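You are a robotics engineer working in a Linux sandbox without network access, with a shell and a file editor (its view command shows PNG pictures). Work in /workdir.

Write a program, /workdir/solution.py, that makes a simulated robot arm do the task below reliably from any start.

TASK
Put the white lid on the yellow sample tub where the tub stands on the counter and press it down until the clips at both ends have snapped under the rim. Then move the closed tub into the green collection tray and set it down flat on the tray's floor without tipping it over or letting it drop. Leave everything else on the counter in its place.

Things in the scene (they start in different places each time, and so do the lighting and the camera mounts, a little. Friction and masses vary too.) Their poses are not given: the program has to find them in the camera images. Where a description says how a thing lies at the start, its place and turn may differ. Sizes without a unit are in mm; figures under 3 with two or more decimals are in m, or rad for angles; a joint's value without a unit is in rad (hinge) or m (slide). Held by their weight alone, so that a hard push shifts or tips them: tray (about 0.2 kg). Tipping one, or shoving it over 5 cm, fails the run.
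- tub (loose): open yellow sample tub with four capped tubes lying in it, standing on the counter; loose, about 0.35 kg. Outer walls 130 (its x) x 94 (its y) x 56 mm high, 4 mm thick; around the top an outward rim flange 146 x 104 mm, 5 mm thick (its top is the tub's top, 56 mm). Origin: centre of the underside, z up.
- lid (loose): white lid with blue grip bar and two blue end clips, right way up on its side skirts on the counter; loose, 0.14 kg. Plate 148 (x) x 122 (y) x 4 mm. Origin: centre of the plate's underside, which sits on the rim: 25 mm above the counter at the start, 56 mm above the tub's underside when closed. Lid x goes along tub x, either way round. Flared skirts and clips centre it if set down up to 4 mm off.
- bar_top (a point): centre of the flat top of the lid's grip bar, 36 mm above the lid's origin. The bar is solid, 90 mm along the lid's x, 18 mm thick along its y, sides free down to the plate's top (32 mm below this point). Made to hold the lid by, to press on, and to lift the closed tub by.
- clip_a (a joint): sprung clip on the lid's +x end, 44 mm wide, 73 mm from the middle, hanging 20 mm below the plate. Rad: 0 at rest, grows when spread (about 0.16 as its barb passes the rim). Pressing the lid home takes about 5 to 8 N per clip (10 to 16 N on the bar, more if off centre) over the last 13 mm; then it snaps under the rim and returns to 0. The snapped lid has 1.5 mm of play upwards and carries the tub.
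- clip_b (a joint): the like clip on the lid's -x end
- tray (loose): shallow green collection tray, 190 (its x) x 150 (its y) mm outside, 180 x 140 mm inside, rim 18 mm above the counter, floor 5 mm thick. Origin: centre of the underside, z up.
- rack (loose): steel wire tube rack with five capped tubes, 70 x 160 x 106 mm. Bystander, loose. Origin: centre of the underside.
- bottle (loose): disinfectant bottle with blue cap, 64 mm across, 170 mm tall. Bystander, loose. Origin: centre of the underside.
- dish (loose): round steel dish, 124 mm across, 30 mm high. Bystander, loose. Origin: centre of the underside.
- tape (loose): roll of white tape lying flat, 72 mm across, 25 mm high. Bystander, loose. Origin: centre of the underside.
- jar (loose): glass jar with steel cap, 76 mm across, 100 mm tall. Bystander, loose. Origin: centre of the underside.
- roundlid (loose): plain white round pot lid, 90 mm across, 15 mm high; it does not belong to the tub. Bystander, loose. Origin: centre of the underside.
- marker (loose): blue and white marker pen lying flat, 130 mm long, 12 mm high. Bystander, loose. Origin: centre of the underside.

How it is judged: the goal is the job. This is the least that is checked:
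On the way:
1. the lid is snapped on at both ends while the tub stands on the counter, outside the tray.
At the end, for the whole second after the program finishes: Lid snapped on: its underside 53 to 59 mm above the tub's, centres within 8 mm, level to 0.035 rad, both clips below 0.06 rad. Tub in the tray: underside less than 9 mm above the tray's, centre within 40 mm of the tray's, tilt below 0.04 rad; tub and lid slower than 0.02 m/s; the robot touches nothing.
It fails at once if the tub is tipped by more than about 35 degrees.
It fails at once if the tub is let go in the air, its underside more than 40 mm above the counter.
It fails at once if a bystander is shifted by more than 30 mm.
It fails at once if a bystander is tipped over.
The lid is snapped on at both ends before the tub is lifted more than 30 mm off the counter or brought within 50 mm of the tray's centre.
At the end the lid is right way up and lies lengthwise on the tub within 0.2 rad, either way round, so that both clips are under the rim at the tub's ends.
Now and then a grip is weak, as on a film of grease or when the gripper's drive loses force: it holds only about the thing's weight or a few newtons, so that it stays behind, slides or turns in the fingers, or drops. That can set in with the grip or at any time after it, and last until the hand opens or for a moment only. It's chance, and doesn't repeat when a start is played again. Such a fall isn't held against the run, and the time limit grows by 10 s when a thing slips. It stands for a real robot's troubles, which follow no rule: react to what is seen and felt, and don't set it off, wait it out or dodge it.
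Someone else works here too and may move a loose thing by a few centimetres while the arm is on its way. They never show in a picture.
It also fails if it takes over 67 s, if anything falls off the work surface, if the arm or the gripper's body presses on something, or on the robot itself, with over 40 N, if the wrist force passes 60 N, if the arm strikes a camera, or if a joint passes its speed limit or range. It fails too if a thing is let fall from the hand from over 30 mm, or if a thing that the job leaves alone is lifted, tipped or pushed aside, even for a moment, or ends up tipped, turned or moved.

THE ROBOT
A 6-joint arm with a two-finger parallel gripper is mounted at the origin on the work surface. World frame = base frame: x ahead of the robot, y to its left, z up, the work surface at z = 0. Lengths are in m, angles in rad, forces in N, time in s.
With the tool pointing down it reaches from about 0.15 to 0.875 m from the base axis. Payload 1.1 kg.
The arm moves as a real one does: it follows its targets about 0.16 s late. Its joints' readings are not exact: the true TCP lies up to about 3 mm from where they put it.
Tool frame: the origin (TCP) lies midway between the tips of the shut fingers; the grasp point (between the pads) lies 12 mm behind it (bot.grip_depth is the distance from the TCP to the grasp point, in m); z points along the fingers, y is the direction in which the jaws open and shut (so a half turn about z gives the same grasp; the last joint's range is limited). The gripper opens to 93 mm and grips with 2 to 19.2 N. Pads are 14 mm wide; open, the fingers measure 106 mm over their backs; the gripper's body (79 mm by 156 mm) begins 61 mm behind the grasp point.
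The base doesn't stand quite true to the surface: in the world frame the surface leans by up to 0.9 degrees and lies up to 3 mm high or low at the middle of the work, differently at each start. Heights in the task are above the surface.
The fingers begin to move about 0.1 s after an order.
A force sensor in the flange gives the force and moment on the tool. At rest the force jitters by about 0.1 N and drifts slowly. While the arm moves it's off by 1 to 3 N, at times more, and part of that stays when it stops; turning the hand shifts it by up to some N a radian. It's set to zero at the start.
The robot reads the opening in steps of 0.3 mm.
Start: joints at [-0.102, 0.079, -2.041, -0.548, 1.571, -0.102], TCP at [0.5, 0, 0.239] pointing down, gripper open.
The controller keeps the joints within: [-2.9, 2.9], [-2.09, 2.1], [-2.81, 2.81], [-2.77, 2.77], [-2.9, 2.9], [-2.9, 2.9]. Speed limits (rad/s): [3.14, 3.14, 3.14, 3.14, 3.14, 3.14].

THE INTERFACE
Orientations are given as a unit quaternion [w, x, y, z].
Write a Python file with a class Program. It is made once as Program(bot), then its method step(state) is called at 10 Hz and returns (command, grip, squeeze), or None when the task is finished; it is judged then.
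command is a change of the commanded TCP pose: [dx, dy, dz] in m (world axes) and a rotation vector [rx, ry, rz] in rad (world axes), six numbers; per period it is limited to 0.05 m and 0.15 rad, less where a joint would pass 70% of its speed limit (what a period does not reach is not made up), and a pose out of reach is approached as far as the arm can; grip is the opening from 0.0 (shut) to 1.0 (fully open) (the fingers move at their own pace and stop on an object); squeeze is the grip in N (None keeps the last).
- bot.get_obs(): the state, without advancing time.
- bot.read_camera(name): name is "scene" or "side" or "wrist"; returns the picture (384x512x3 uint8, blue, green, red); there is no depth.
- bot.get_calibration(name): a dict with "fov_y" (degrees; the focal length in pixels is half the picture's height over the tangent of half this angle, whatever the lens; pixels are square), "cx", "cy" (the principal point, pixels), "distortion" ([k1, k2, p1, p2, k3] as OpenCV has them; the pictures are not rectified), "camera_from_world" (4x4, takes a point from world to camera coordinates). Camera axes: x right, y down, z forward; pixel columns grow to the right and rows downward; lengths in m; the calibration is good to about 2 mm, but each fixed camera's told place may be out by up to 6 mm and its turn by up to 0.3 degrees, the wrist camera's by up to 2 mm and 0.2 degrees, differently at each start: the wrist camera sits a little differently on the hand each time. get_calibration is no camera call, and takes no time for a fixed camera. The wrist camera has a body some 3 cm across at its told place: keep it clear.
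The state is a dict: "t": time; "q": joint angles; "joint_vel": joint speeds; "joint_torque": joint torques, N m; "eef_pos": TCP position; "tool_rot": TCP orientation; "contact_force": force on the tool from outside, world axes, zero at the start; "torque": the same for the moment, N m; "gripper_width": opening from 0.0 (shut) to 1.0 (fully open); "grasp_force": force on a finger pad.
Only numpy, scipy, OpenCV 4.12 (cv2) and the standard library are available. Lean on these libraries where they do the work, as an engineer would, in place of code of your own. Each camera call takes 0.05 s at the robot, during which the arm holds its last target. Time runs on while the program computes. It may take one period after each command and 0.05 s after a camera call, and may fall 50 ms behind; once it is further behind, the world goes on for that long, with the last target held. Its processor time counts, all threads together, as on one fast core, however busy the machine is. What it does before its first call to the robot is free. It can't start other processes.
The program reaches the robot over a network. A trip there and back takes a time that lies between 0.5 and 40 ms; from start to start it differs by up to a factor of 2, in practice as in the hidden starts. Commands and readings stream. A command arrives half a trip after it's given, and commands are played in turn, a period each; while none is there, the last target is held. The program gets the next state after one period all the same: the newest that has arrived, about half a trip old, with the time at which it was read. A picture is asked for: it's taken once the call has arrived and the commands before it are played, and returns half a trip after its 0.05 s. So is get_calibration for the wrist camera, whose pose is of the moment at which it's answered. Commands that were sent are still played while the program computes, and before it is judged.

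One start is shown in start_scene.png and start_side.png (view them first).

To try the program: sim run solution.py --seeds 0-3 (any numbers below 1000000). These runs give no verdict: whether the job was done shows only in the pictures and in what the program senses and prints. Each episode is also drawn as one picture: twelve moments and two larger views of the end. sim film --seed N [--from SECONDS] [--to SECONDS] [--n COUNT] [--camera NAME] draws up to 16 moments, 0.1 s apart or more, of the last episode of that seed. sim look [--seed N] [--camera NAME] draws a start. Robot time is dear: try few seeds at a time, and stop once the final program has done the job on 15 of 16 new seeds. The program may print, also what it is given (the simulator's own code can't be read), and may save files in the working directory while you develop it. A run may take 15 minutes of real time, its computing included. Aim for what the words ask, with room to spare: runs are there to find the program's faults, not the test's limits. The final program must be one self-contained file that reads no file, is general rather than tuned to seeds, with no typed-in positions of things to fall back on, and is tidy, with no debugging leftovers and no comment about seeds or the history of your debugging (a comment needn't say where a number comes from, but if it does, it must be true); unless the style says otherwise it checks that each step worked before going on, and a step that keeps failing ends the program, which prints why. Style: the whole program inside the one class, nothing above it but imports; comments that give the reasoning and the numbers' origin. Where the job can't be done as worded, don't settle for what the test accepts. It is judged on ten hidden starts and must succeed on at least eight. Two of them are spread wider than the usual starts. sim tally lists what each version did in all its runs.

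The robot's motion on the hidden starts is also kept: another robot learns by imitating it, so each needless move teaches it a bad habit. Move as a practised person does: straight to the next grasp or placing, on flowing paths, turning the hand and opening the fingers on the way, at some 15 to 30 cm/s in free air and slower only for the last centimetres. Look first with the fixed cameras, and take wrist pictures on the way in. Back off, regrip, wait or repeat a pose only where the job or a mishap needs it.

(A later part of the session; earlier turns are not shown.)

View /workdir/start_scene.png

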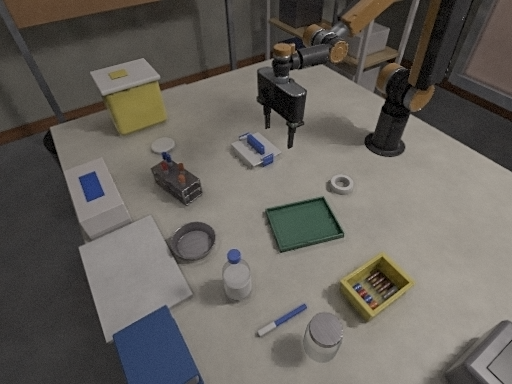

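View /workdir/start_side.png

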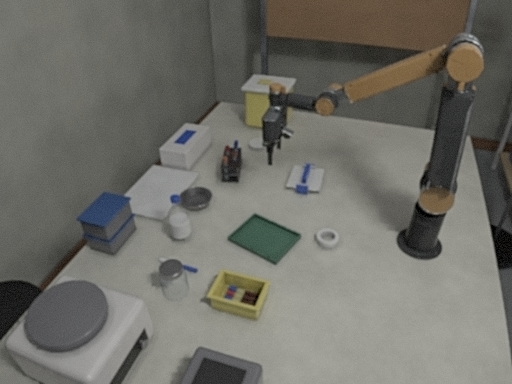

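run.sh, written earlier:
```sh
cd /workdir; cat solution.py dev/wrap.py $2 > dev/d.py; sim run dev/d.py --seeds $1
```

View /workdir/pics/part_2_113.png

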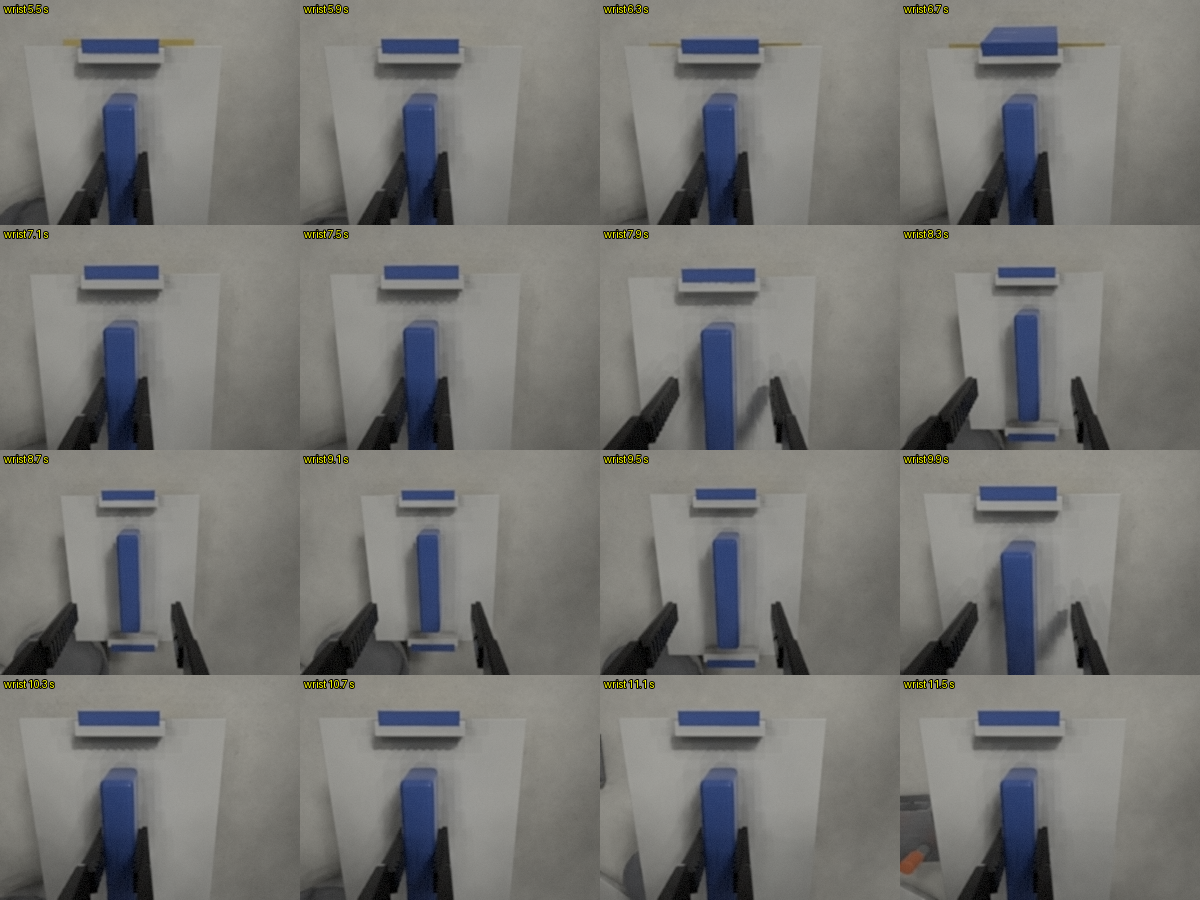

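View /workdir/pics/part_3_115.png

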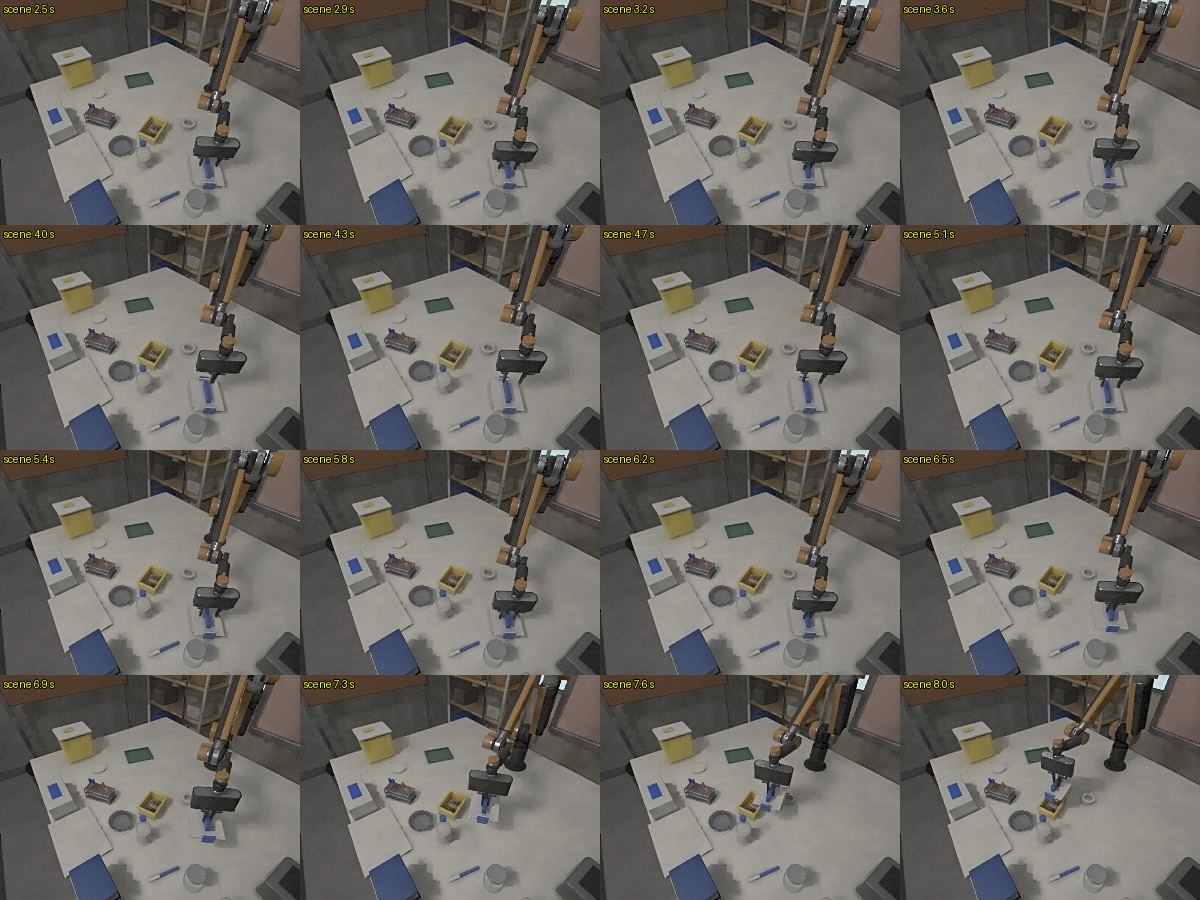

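```bash
cd /workdir && sim film --seed 113 --from 6.2 --to 8.6 --n 16 --camera wrist; sim film --seed 113 --from 6.3 --to 8.7 --n 4 --camera side;  sim film --seed 113 --from 6.3 --to 8.7 --n 4 --camera scene; sim film --seed 113 --from 10.3 --to 13 --n 9 --camera side
```

```text
picture: /workdir/pics/part_4_113.png
picture: /workdir/pics/part_5_113.png
picture: /workdir/pics/part_6_113.png
picture: /workdir/pics/part_7_113.png
```

View /workdir/pics/part_4_113.png

View /workdir/pics/part_5_113.png

View /workdir/pics/part_6_113.png

View /workdir/pics/part_7_113.png

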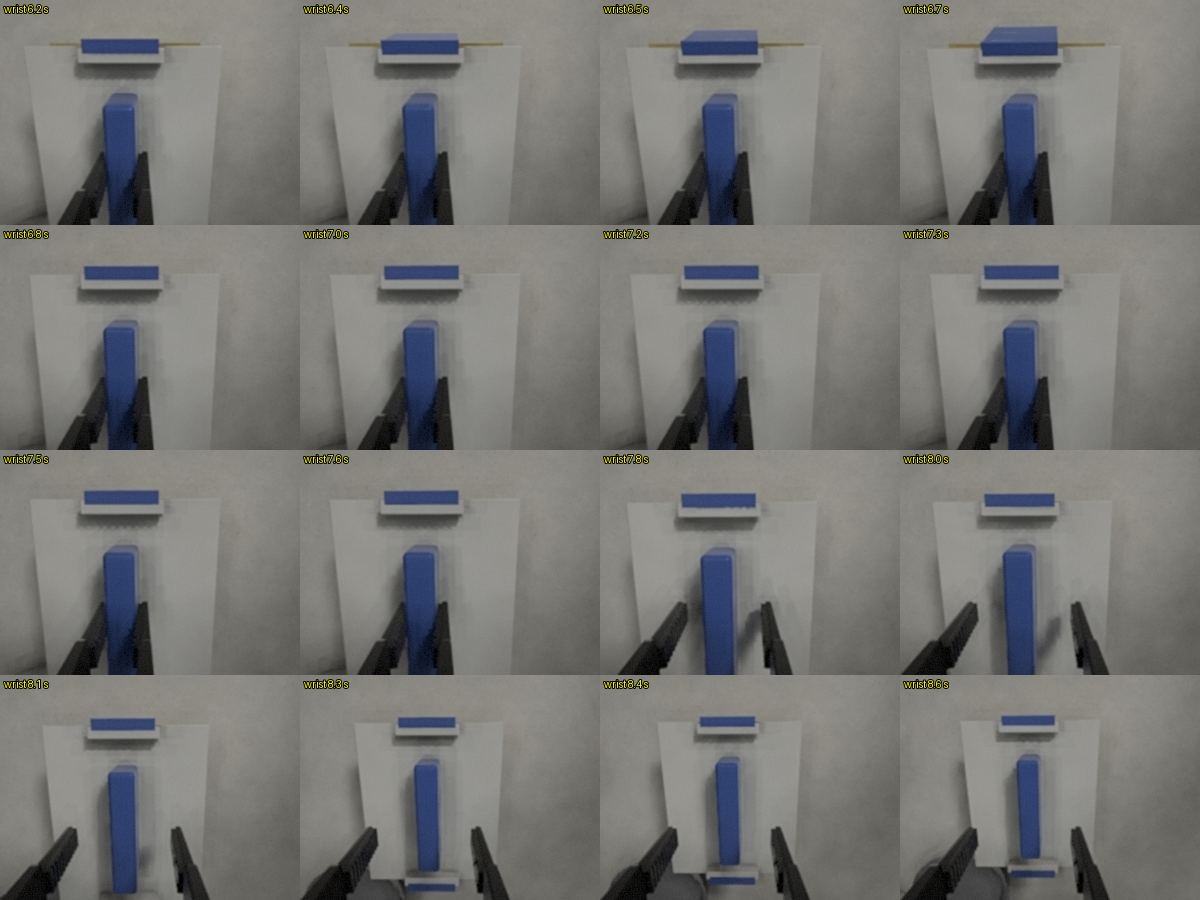

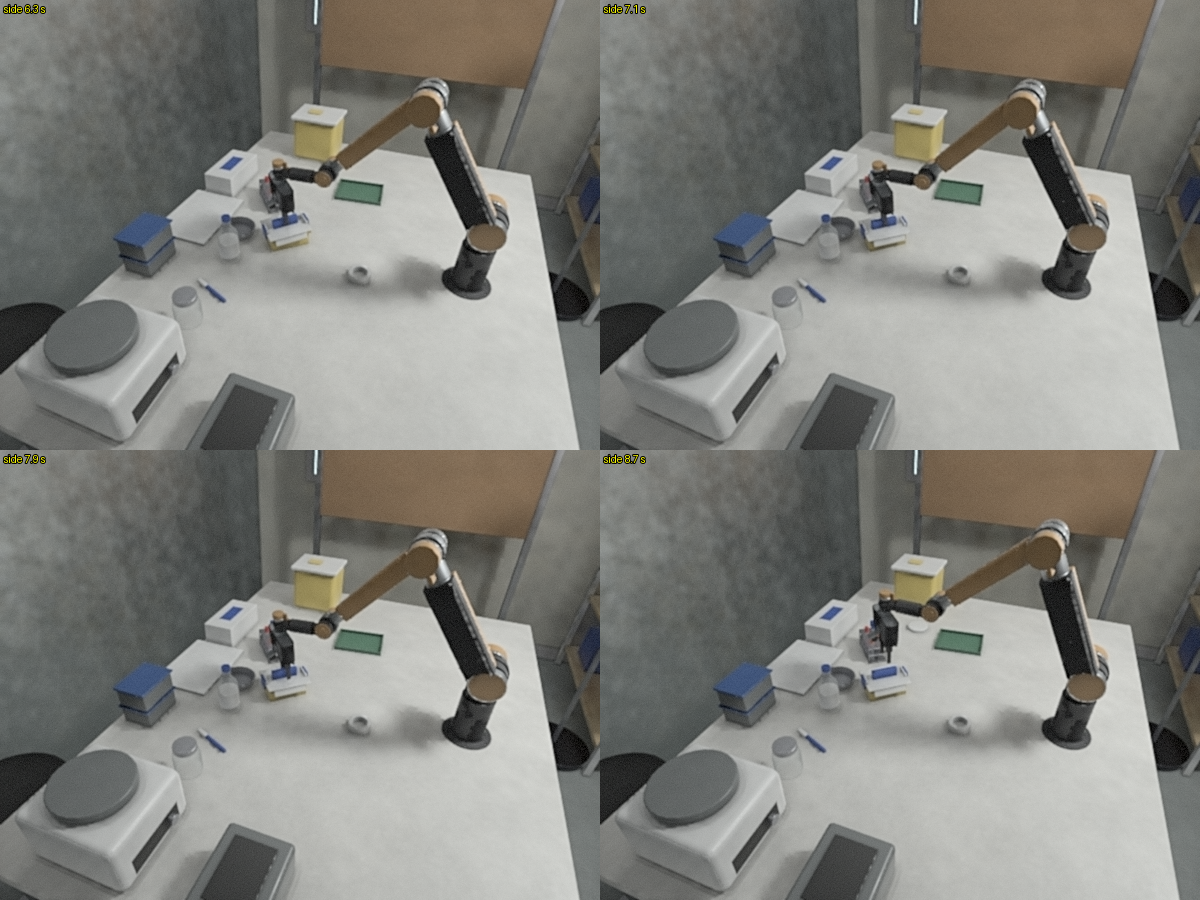

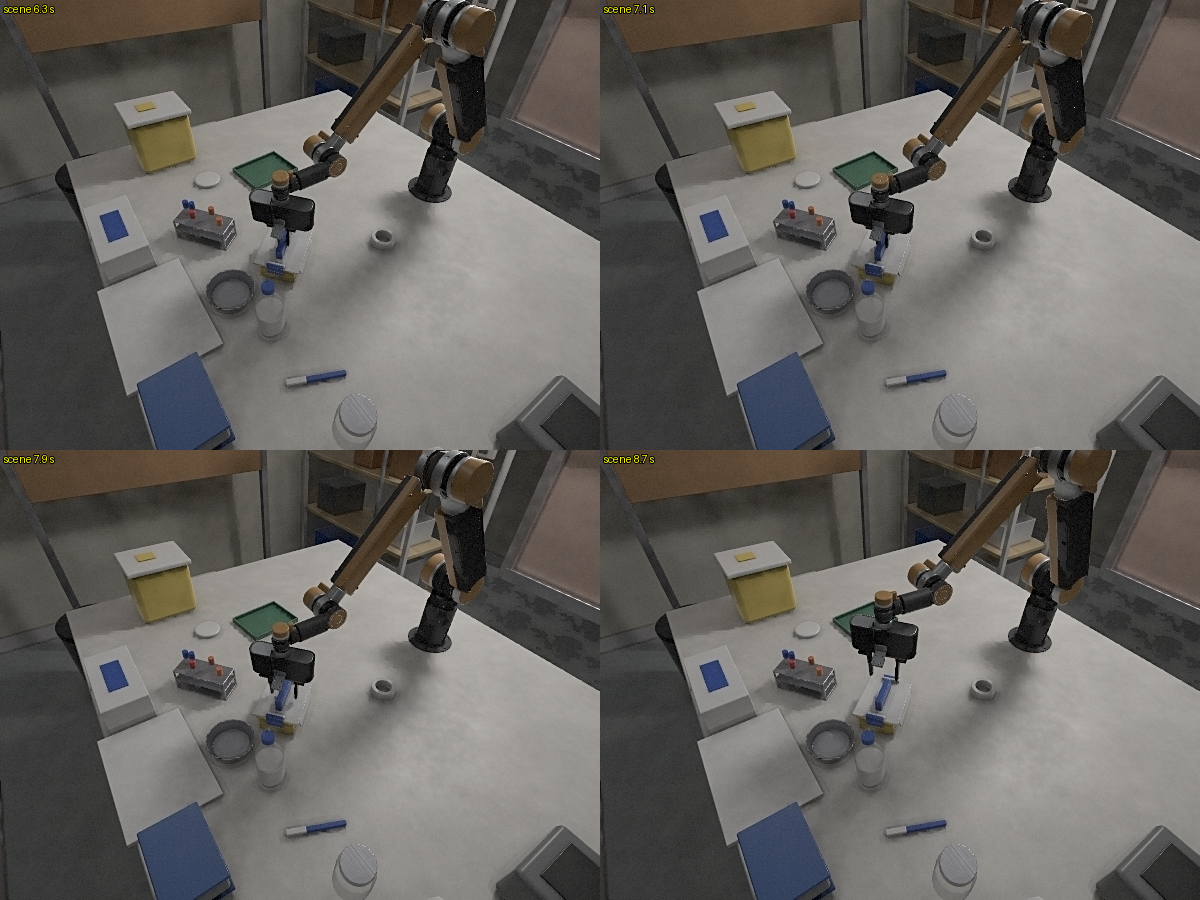

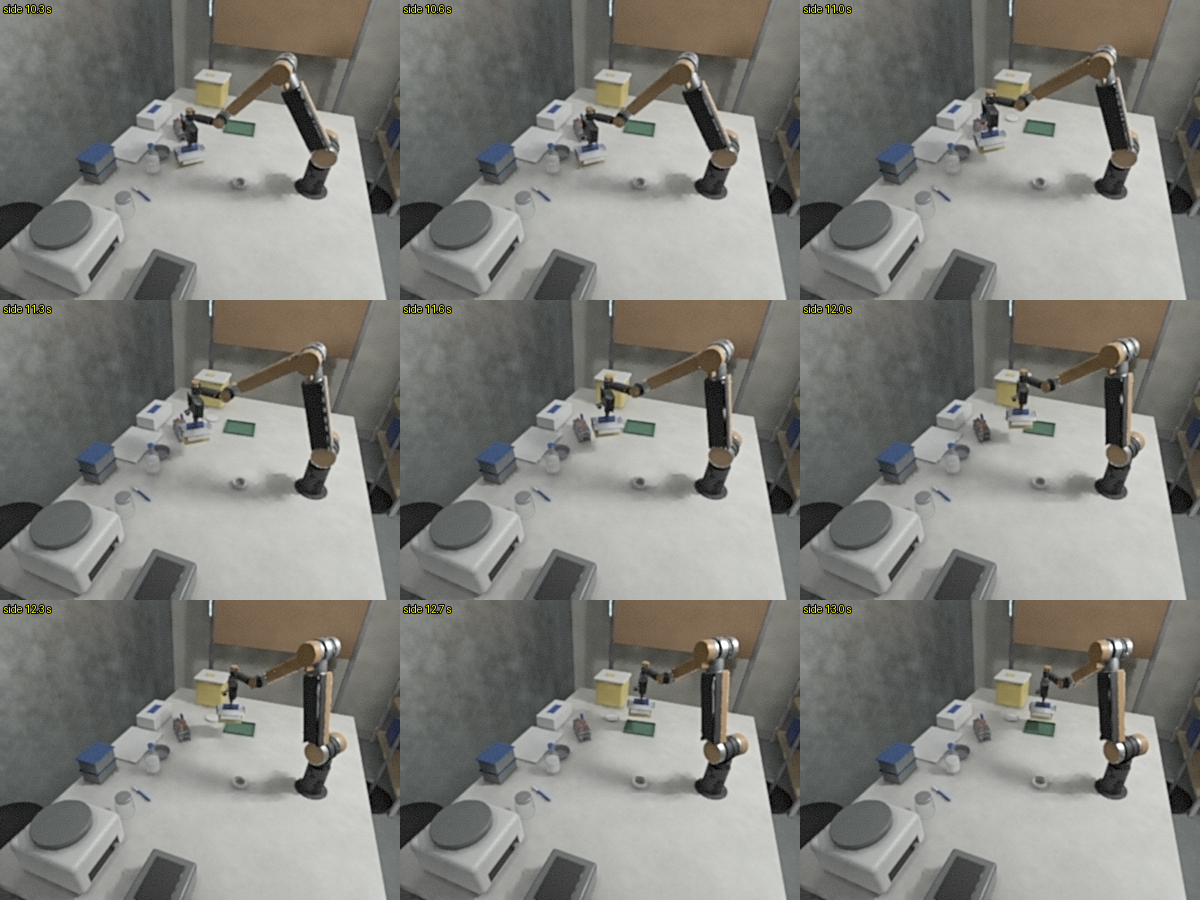

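```bash
cd /workdir && for t in 8.9 17.2; do sim film --seed 113 --from $t --to $(python3 -c "print($t+0.1)") --n 2 --camera wrist; done; sim film --seed 113 --from 8.7 --to 14.9 --n 2 --camera side
cat > dev/ratio.py <<'E'
import sys,cv2,numpy as np,glob
def meas(im):
    im=im.astype(np.float32); b,g,r=cv2.split(im); c=(b-np.maximum(r,g))/(b+5)
    n,l,st,ce=cv2.connectedComponentsWithStats(np.uint8(c>.2))
    k=[i for i in range(1,n) if st[i,2]>60 and 8<st[i,3]<45 and 250<ce[i,0]+0<330]
    k.sort(key=lambda i:ce[i,1]); out=[]
    for i in k:
        x,y,w,h,_=st[i]; L=im[...,2]
        row=L[int(ce[i,1])-2:int(ce[i,1])+3,x-6:x+w+6].mean(0)
        cc=c[int(ce[i,1])-2:int(ce[i,1])+3,x-6:x+w+6].mean(0)
        col=c[y-5:y+h+5,x+15:x+w-15].mean(1)
        out+= [np.clip(cc/np.median(cc),0,1).sum(), np.clip(col/np.percentile(col,70),0,1).sum(), ce[i,1]]
    return out
for f in sorted(glob.glob('pics/film_*_1[01][0-9].png'),key=lambda f:f[-7:]):
    o=meas(cv2.imread(f)[675:,:600]); print(f[-7:-4],np.round(o,1),round(o[0]/o[3],3) if len(o)==6 else '')
for f in sys.argv[1:]:
    im=cv2.imread(f); print(im.shape); o=meas(im[:450,:600]); print(f,np.round(o,1),round(o[0]/o[3],3) if len(o)==6 else '')
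E
python3 dev/ratio.py pics/part_8_113.png pics/part_9_113.png
```

```text
picture: /workdir/pics/part_8_113.png
picture: /workdir/pics/part_9_113.png
picture: /workdir/pics/part_10_113.png
100 [106.4  20.7  74.7  84.8  13.4 382.5] 1.255
101 [107.5  20.9  80.2  84.3  13.3 384.7] 1.275
102 [105.6  20.   81.7  86.   13.8 388. ] 1.229
103 [106.1  20.7  78.5  84.2  13.1 382.9] 1.26
104 [105.8  20.8  80.9  84.8  14.  386.1] 1.247
105 [107.   19.3  81.2  87.2  13.7 390.9] 1.228
106 [106.   21.3  79.   83.6  13.3 382.2] 1.267
107 [106.7  19.9  83.5  84.9  13.6 390. ] 1.257
108 [106.9  21.3  81.3  85.3  13.4 385.1] 1.252
109 [107.3  21.   76.9  84.3  13.4 383.9] 1.272
110 [106.4  20.1  82.5  85.1  13.5 386. ] 1.251
111 [104.9  20.7  79.6  83.8  13.  382.5] 1.252
112 [107.2  20.4  82.2  87.3  14.2 390.5] 1.228
113 [106.1  19.6  83.7  86.2  13.5 390.8] 1.231
114 [105.6  20.2  85.5  85.   13.4 388. ] 1.242
115 [107.2  21.   79.5  85.9  13.9 387. ] 1.247
(450, 1200, 3)
pics/part_8_113.png [105.2  19.5  90.5  86.7  13.5 395.7] 1.213
(450, 1200, 3)
pics/part_9_113.png [106.1  19.6  83.7  86.2  13.5 390.8] 1.231
```

```bash
cd /workdir && cat dev/run.sh; cat dev/show.py; ls dev; bash dev/run.sh 113
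```

```text
cd /workdir; cat solution.py dev/wrap.py $2 > dev/d.py; sim run dev/d.py --seeds $1
import sys,pickle,numpy as np,cv2
sys.path.insert(0,'/workdir');from solution import Program as P
np.set_printoptions(precision=1,suppress=True,linewidth=220)
L,pics,fits=pickle.load(open('/workdir/data/r_%s.pkl'%sys.argv[1],'rb'));mode=sys.argv[2] if len(sys.argv)>2 else 'f'
t0,t1=(float(sys.argv[3]),float(sys.argv[4])) if len(sys.argv)>4 else (0,99)
ev=[]
if 's' in mode:
  for st,c,o,seat in L: ev.append((st['t'],'%.2f cmd %s act %s v %.0f Fz %.1f w %.1f g %.1f q6 %.2f %s'%(st['t'],c*1e3,st['eef_pos']*1e3,0,st['contact_force'][2],st['gripper_width']*93,st['grasp_force'],st['q'][5],'' if seat is None else seat*1e3)))
for t,n,idx,fr,g,p,e,m,*_ in fits: ev.append((t,'%.2f   FIT %s %s pose %s d %s err %s m %.2f'%(t,n,[pics[i][0] for i in idx],p*1e3,(p-g)*1e3,e*1e3,m)))
for t,l in sorted(ev,key=lambda a:a[0]):
    if t0<=t<=t1:print(l)
ims=[cv2.undistort(p[2],p[5],p[6]) for p in pics]
for t,n,idx,fr,g,p,e,m,*_ in fits:
    for i,F in zip(idx,fr):
        for b in P.PARTS[n]:
            c=P.apply(np.linalg.inv(F)@P.matrix(p),np.add(b[0],P.CORNERS*b[1]))
            if c[:,2].min()>.02:
                uv=(c@pics[i][5].T)[:,:2]/c[:,2:];cv2.polylines(ims[i],[cv2.convexHull((uv*16).astype(np.int32))],True,(0,0,255),1,cv2.LINE_AA,4)
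for im,p in zip(ims,pics): cv2.putText(im,'%.2f'%p[1],(5,375),0,.7,(0,255,255),2)
ims=[im for im,p in zip(ims,pics) if t0<=p[1]<=t1][:20];ims+=[ims[0]*0]*(-len(ims)%4)
cv2.imwrite('/workdir/pics/e.png',np.vstack([np.hstack(ims[i:i+4]) for i in range(0,len(ims),4)]))
d.py
drop.py
e1.py
ed.py
ends.py
grab.py
m.py
m2.py
moved.py
off.py
p1.py
ratio.py
run.sh
show.py
slip.py
sum.py
t1.py
t2.py
t3.py
t4.py
t5.py
t6.py
t7.py
t8.py
vis.py
wrap.py
seed 113: ran (14.45 s, 0.24 s of it while the program computed)
  peaks (forces smoothed over 0.04 s; joint_speed as a share of its limit): {'wrist_N': 21.77, 'joint_speed': 0.49}
  printed:
    Done: the closed tub stands in the tray.
    log 420_225
seed 113 drawn, picture: /workdir/pics/film_64_113.png
1 run
```

```bash
cd /workdir && python3 dev/show.py 420_225 sf 5.6 8.6; sim film --seed 113 --from 6.2 --to 8.6 --n 16 --camera wrist; python3 dev/ratio.py | grep -n 113
```

```text
5.64 cmd [  608.2    13.6    87.6     0.      0.  -2433. ] act [609.5  14.3  93.6] v 0 Fz -0.9 w 17.9 g 19.2 q6 2.37 [ 1.5 -0.3 25.1 -0.4 -2.6 -0.1]
5.74 cmd [  608.2    13.6    84.6     0.      0.  -2433. ] act [609.1  13.8  92.1] v 0 Fz -1.1 w 17.9 g 19.2 q6 2.37 [ 0.8 -0.5 23.6  0.  -2.2 -0.1]
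5.84 cmd [  608.2    13.6    81.6     0.      0.  -2433. ] act [609.3  13.6  90.5] v 0 Fz -0.7 w 17.9 g 19.2 q6 2.37 [ 0.8 -0.7 21.9  0.8 -1.4  0. ]
5.94 cmd [  608.2    13.6    78.7     0.      0.  -2433. ] act [609.   13.6  87.5] v 0 Fz -0.4 w 17.9 g 19.2 q6 2.37 [ 0.7 -0.6 18.9  0.3 -1.8  0.1]
6.04 cmd [  608.2    13.6    75.7     0.      0.  -2433. ] act [608.9  13.6  84.2] v 0 Fz -0.9 w 17.9 g 19.2 q6 2.37 [ 0.5 -0.5 15.7 -0.2 -2.2  0. ]
6.14 cmd [  608.2    13.6    72.7     0.      0.  -2433. ] act [608.8  13.5  81.2] v 0 Fz -0.0 w 17.9 g 19.2 q6 2.37 [ 0.4 -0.5 12.7 -0.1 -2.5 -0. ]
6.24 cmd [  608.2    13.6    71.      0.      0.  -2433. ] act [609.   13.4  78.5] v 0 Fz 1.4 w 17.9 g 19.2 q6 2.37 [ 0.5 -0.7  9.9  0.3 -1.9 -0.2]
6.34 cmd [  608.2    13.6    69.4     0.      0.  -2433. ] act [609.6  13.3  76.3] v 0 Fz 3.1 w 17.9 g 19.2 q6 2.37 [ 0.9 -1.2  7.7  1.7 -0.7 -0.2]
6.44 cmd [  608.2    13.6    67.6     0.      0.  -2433. ] act [609.8  13.2  74.2] v 0 Fz 1.8 w 17.9 g 19.2 q6 2.37 [ 1.  -1.4  5.7  2.2 -0.5 -0.2]
6.54 cmd [  608.2    13.6    65.7     0.      0.  -2433. ] act [608.9  13.4  71.3] v 0 Fz 0.0 w 17.9 g 19.2 q6 2.37 [ 0.5 -0.6  2.7 -0.2 -1.9 -0.3]
6.64 cmd [  608.2    13.6    63.9     0.      0.  -2433. ] act [608.8  13.5  69.3] v 0 Fz 0.6 w 17.9 g 19.2 q6 2.37 [ 0.4 -0.5  0.8 -0.7 -2.  -0.2]
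6.74 cmd [  608.2    13.6    62.5     0.      0.  -2433. ] act [608.5  13.4  67.3] v 0 Fz 4.9 w 17.9 g 19.3 q6 2.37 [ 0.1 -0.4 -1.2 -1.1 -2.9 -0. ]
6.84 cmd [  608.2    13.6    61.7     0.      0.  -2433. ] act [609.5  13.5  67.2] v 0 Fz 11.2 w 17.9 g 19.3 q6 2.37 [ 1.  -1.  -1.4  1.6  0.6  0. ]
6.94 cmd [  608.2    13.6    61.1     0.      0.  -2433. ] act [610.5  13.5  67.1] v 0 Fz 14.1 w 17.9 g 19.4 q6 2.37 [ 1.7 -1.7 -1.4  4.1  3.5 -0.1]
7.04 cmd [  608.2    13.6    60.5     0.      0.  -2433. ] act [611.3  13.4  67.1] v 0 Fz 16.2 w 17.9 g 19.4 q6 2.37 [ 2.4 -2.3 -1.4  6.1  5.5 -0.1]
7.14 cmd [  608.2    13.6    59.9     0.      0.  -2433. ] act [611.9  13.4  67.1] v 0 Fz 17.8 w 17.9 g 19.4 q6 2.37 [ 2.8 -2.7 -1.5  7.4  6.8 -0. ]
7.24 cmd [  608.2    13.6    59.3     0.      0.  -2433. ] act [612.3  13.3  67. ] v 0 Fz 18.4 w 17.9 g 19.4 q6 2.37 [ 3.1 -3.  -1.5  8.5  8.  -0. ]
7.34 cmd [  608.2    13.6    68.3     0.      0.  -2433. ] act [612.8  13.3  67. ] v 0 Fz 20.1 w 17.9 g 19.4 q6 2.37 [ 3.6 -3.3  0.4 10.2  9.8 -1.3]
7.41   FIT lid ['wrist'] pose [  0.5  -1.3 -13.    0.    0.   -0. ] d [ 0.1 -0.2  1.9  0.   0.  -1.3] err [0.1 0.3 0.9 0.  0.  3.8] m 0.72
7.52   FIT lid ['scene'] pose [  608.2    11.6    56.4    10.2     9.8 -2433. ] d [-3.8 -2.3  2.4  0.   0.   0. ] err [ 5.5  8.8 11.7  0.   0.   0. ] m 0.55
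7.52   FIT lid ['side'] pose [  618.2    16.     55.     10.7    10.3 -2433. ] d [5.9 2.1 1.  0.  0.  0. ] err [ 6.  11.   9.3  0.   0.   0. ] m 0.58
7.52   FIT tray ['scene', 'side'] pose [ 439.4 -394.8   -0.2    0.     0.   127. ] d [-3.7 -1.4 -0.2  0.   0.  13.9] err [ 2.7  6.6  3.9  0.   0.  44.6] m 1.58
7.62 cmd [  608.2    13.6    86.3     0.      0.  -2433. ] act [613.4  13.3  67. ] v 0 Fz 21.3 w 17.9 g 19.4 q6 2.37 
7.72 cmd [  608.2    13.6   113.3     0.      0.  -2433. ] act [611.1  13.4  67.2] v 0 Fz 0.9 w 17.9 g 19.1 q6 2.37 
7.82 cmd [  608.1    13.4   138.      0.      0.  -2433.2] act [606.   13.6  73.1] v 0 Fz -6.0 w 17.9 g 19.2 q6 2.37 
7.92 cmd [  607.6    12.2   160.2     0.      0.  -2435. ] act [604.4  13.7  91.8] v 0 Fz -5.8 w 17.9 g 19.1 q6 2.37 
8.02 cmd [  605.1     6.4   178.6     0.      0.  -2443.5] act [605.8  13.6 117.5] v 0 Fz -4.7 w 17.9 g 19.1 q6 2.37 
8.18 cmd [  598.6    -9.2   188.5     0.      0.  -2466.1] act [606.6  12.9 151.1] v 0 Fz -4.0 w 17.9 g 19.1 q6 2.37 
8.28 cmd [  587.8   -34.8   190.9     0.      0.  -2503.5] act [603.9   9.8 163.5] v 0 Fz -5.3 w 17.9 g 19.1 q6 2.37 
8.38 cmd [  576.9   -60.6   191.      0.      0.  -2541.1] act [600.7  -0.5 177.5] v 0 Fz -3.8 w 17.9 g 19.1 q6 2.37 
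8.47 cmd [  566.    -86.4   191.      0.      0.  -2578.6] act [594.4 -20.5 187.2] v 0 Fz -2.7 w 17.9 g 19.1 q6 2.36 
8.57 cmd [  555.1  -112.2   191.      0.      0.  -2616.2] act [583.6 -45.1 189.2] v 0 Fz -3.2 w 17.9 g 19.1 q6 2.35 
picture: /workdir/pics/part_11_113.png
14:113 [106.1  19.6  83.7  86.2  13.5 390.8] 1.231
15:113 [106.4  19.9  85.5  86.3  13.6 393. ] 1.233
```

```bash
cd /workdir && sim film --seed 113 --from 6.3 --to 8.7 --n 4 --camera side; python3 - <<'E'
import cv2,numpy as np
a=cv2.imread('pics/part_5_113.png');b=cv2.imread('pics/part_12_113.png')
c=lambda im,x,y:cv2.resize(im[y+195:y+260,x+250:x+325],None,fx=6,fy=6,interpolation=cv2.INTER_CUBIC)
cv2.imwrite('pics/e.png',np.vstack([np.hstack([c(a,0,0),c(a,600,0),c(a,600,450)]),np.hstack([c(b,0,0),c(b,600,0),c(b,600,0)*0])]))
E
```

View /workdir/pics/e.png

```text
picture: /workdir/pics/part_12_113.png
```

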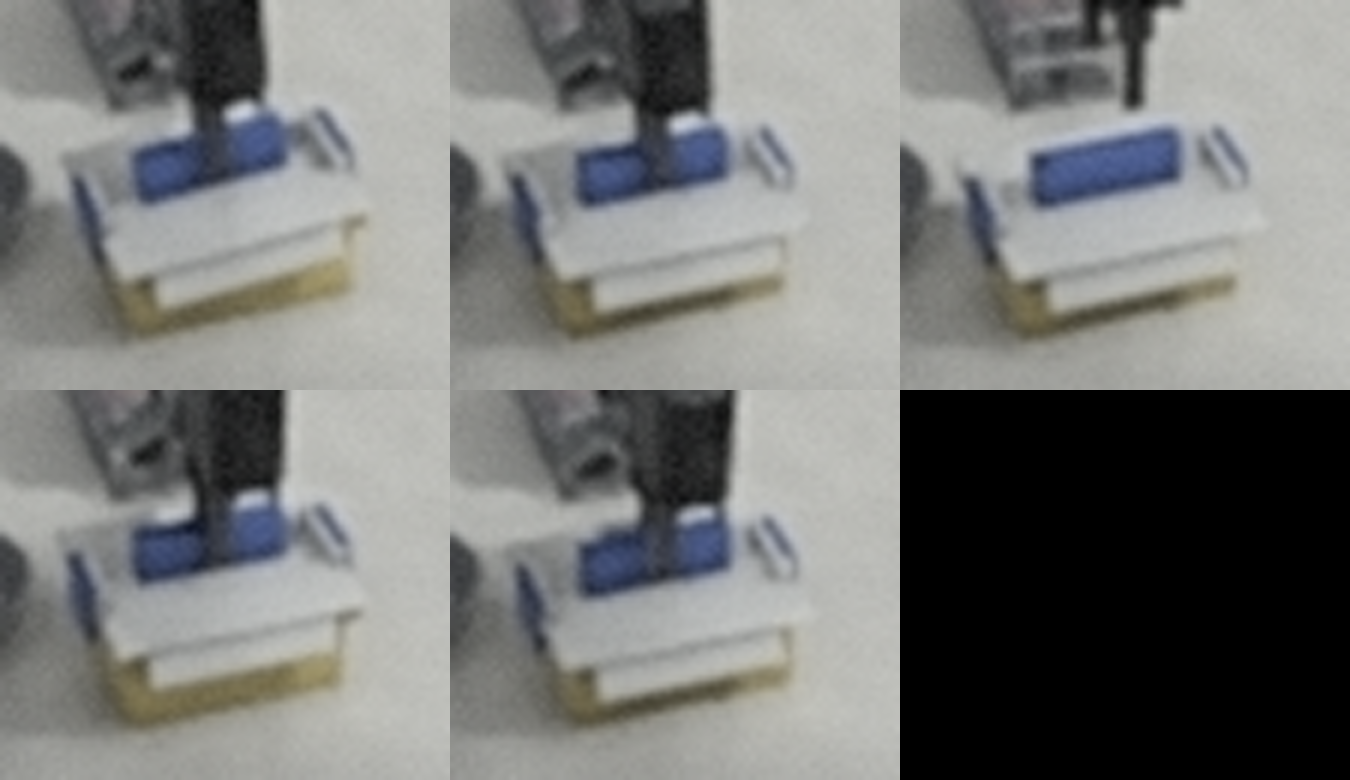

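```bash
cd /workdir && sim tally | tail -3; grep -niE "seed|debug|open\(|pickle|imwrite" solution.py; wc -l solution.py
```

```text
version 10, dev/d.py: 4 runs, on seeds 0-3; peak wrist force 28 N, highest fall 58 mm, largest shift of a thing to be left alone 0 mm
version 11, solution.py as it stands: 16 runs, on seeds 100-115; peak wrist force 28 N, highest fall 2 mm, largest shift of a thing to be left alone 0 mm
version 12, dev/d.py: 1 runs, on seeds 113; peak wrist force 22 N, highest fall 2 mm, largest shift of a thing to be left alone 0 mm
768 solution.py
```

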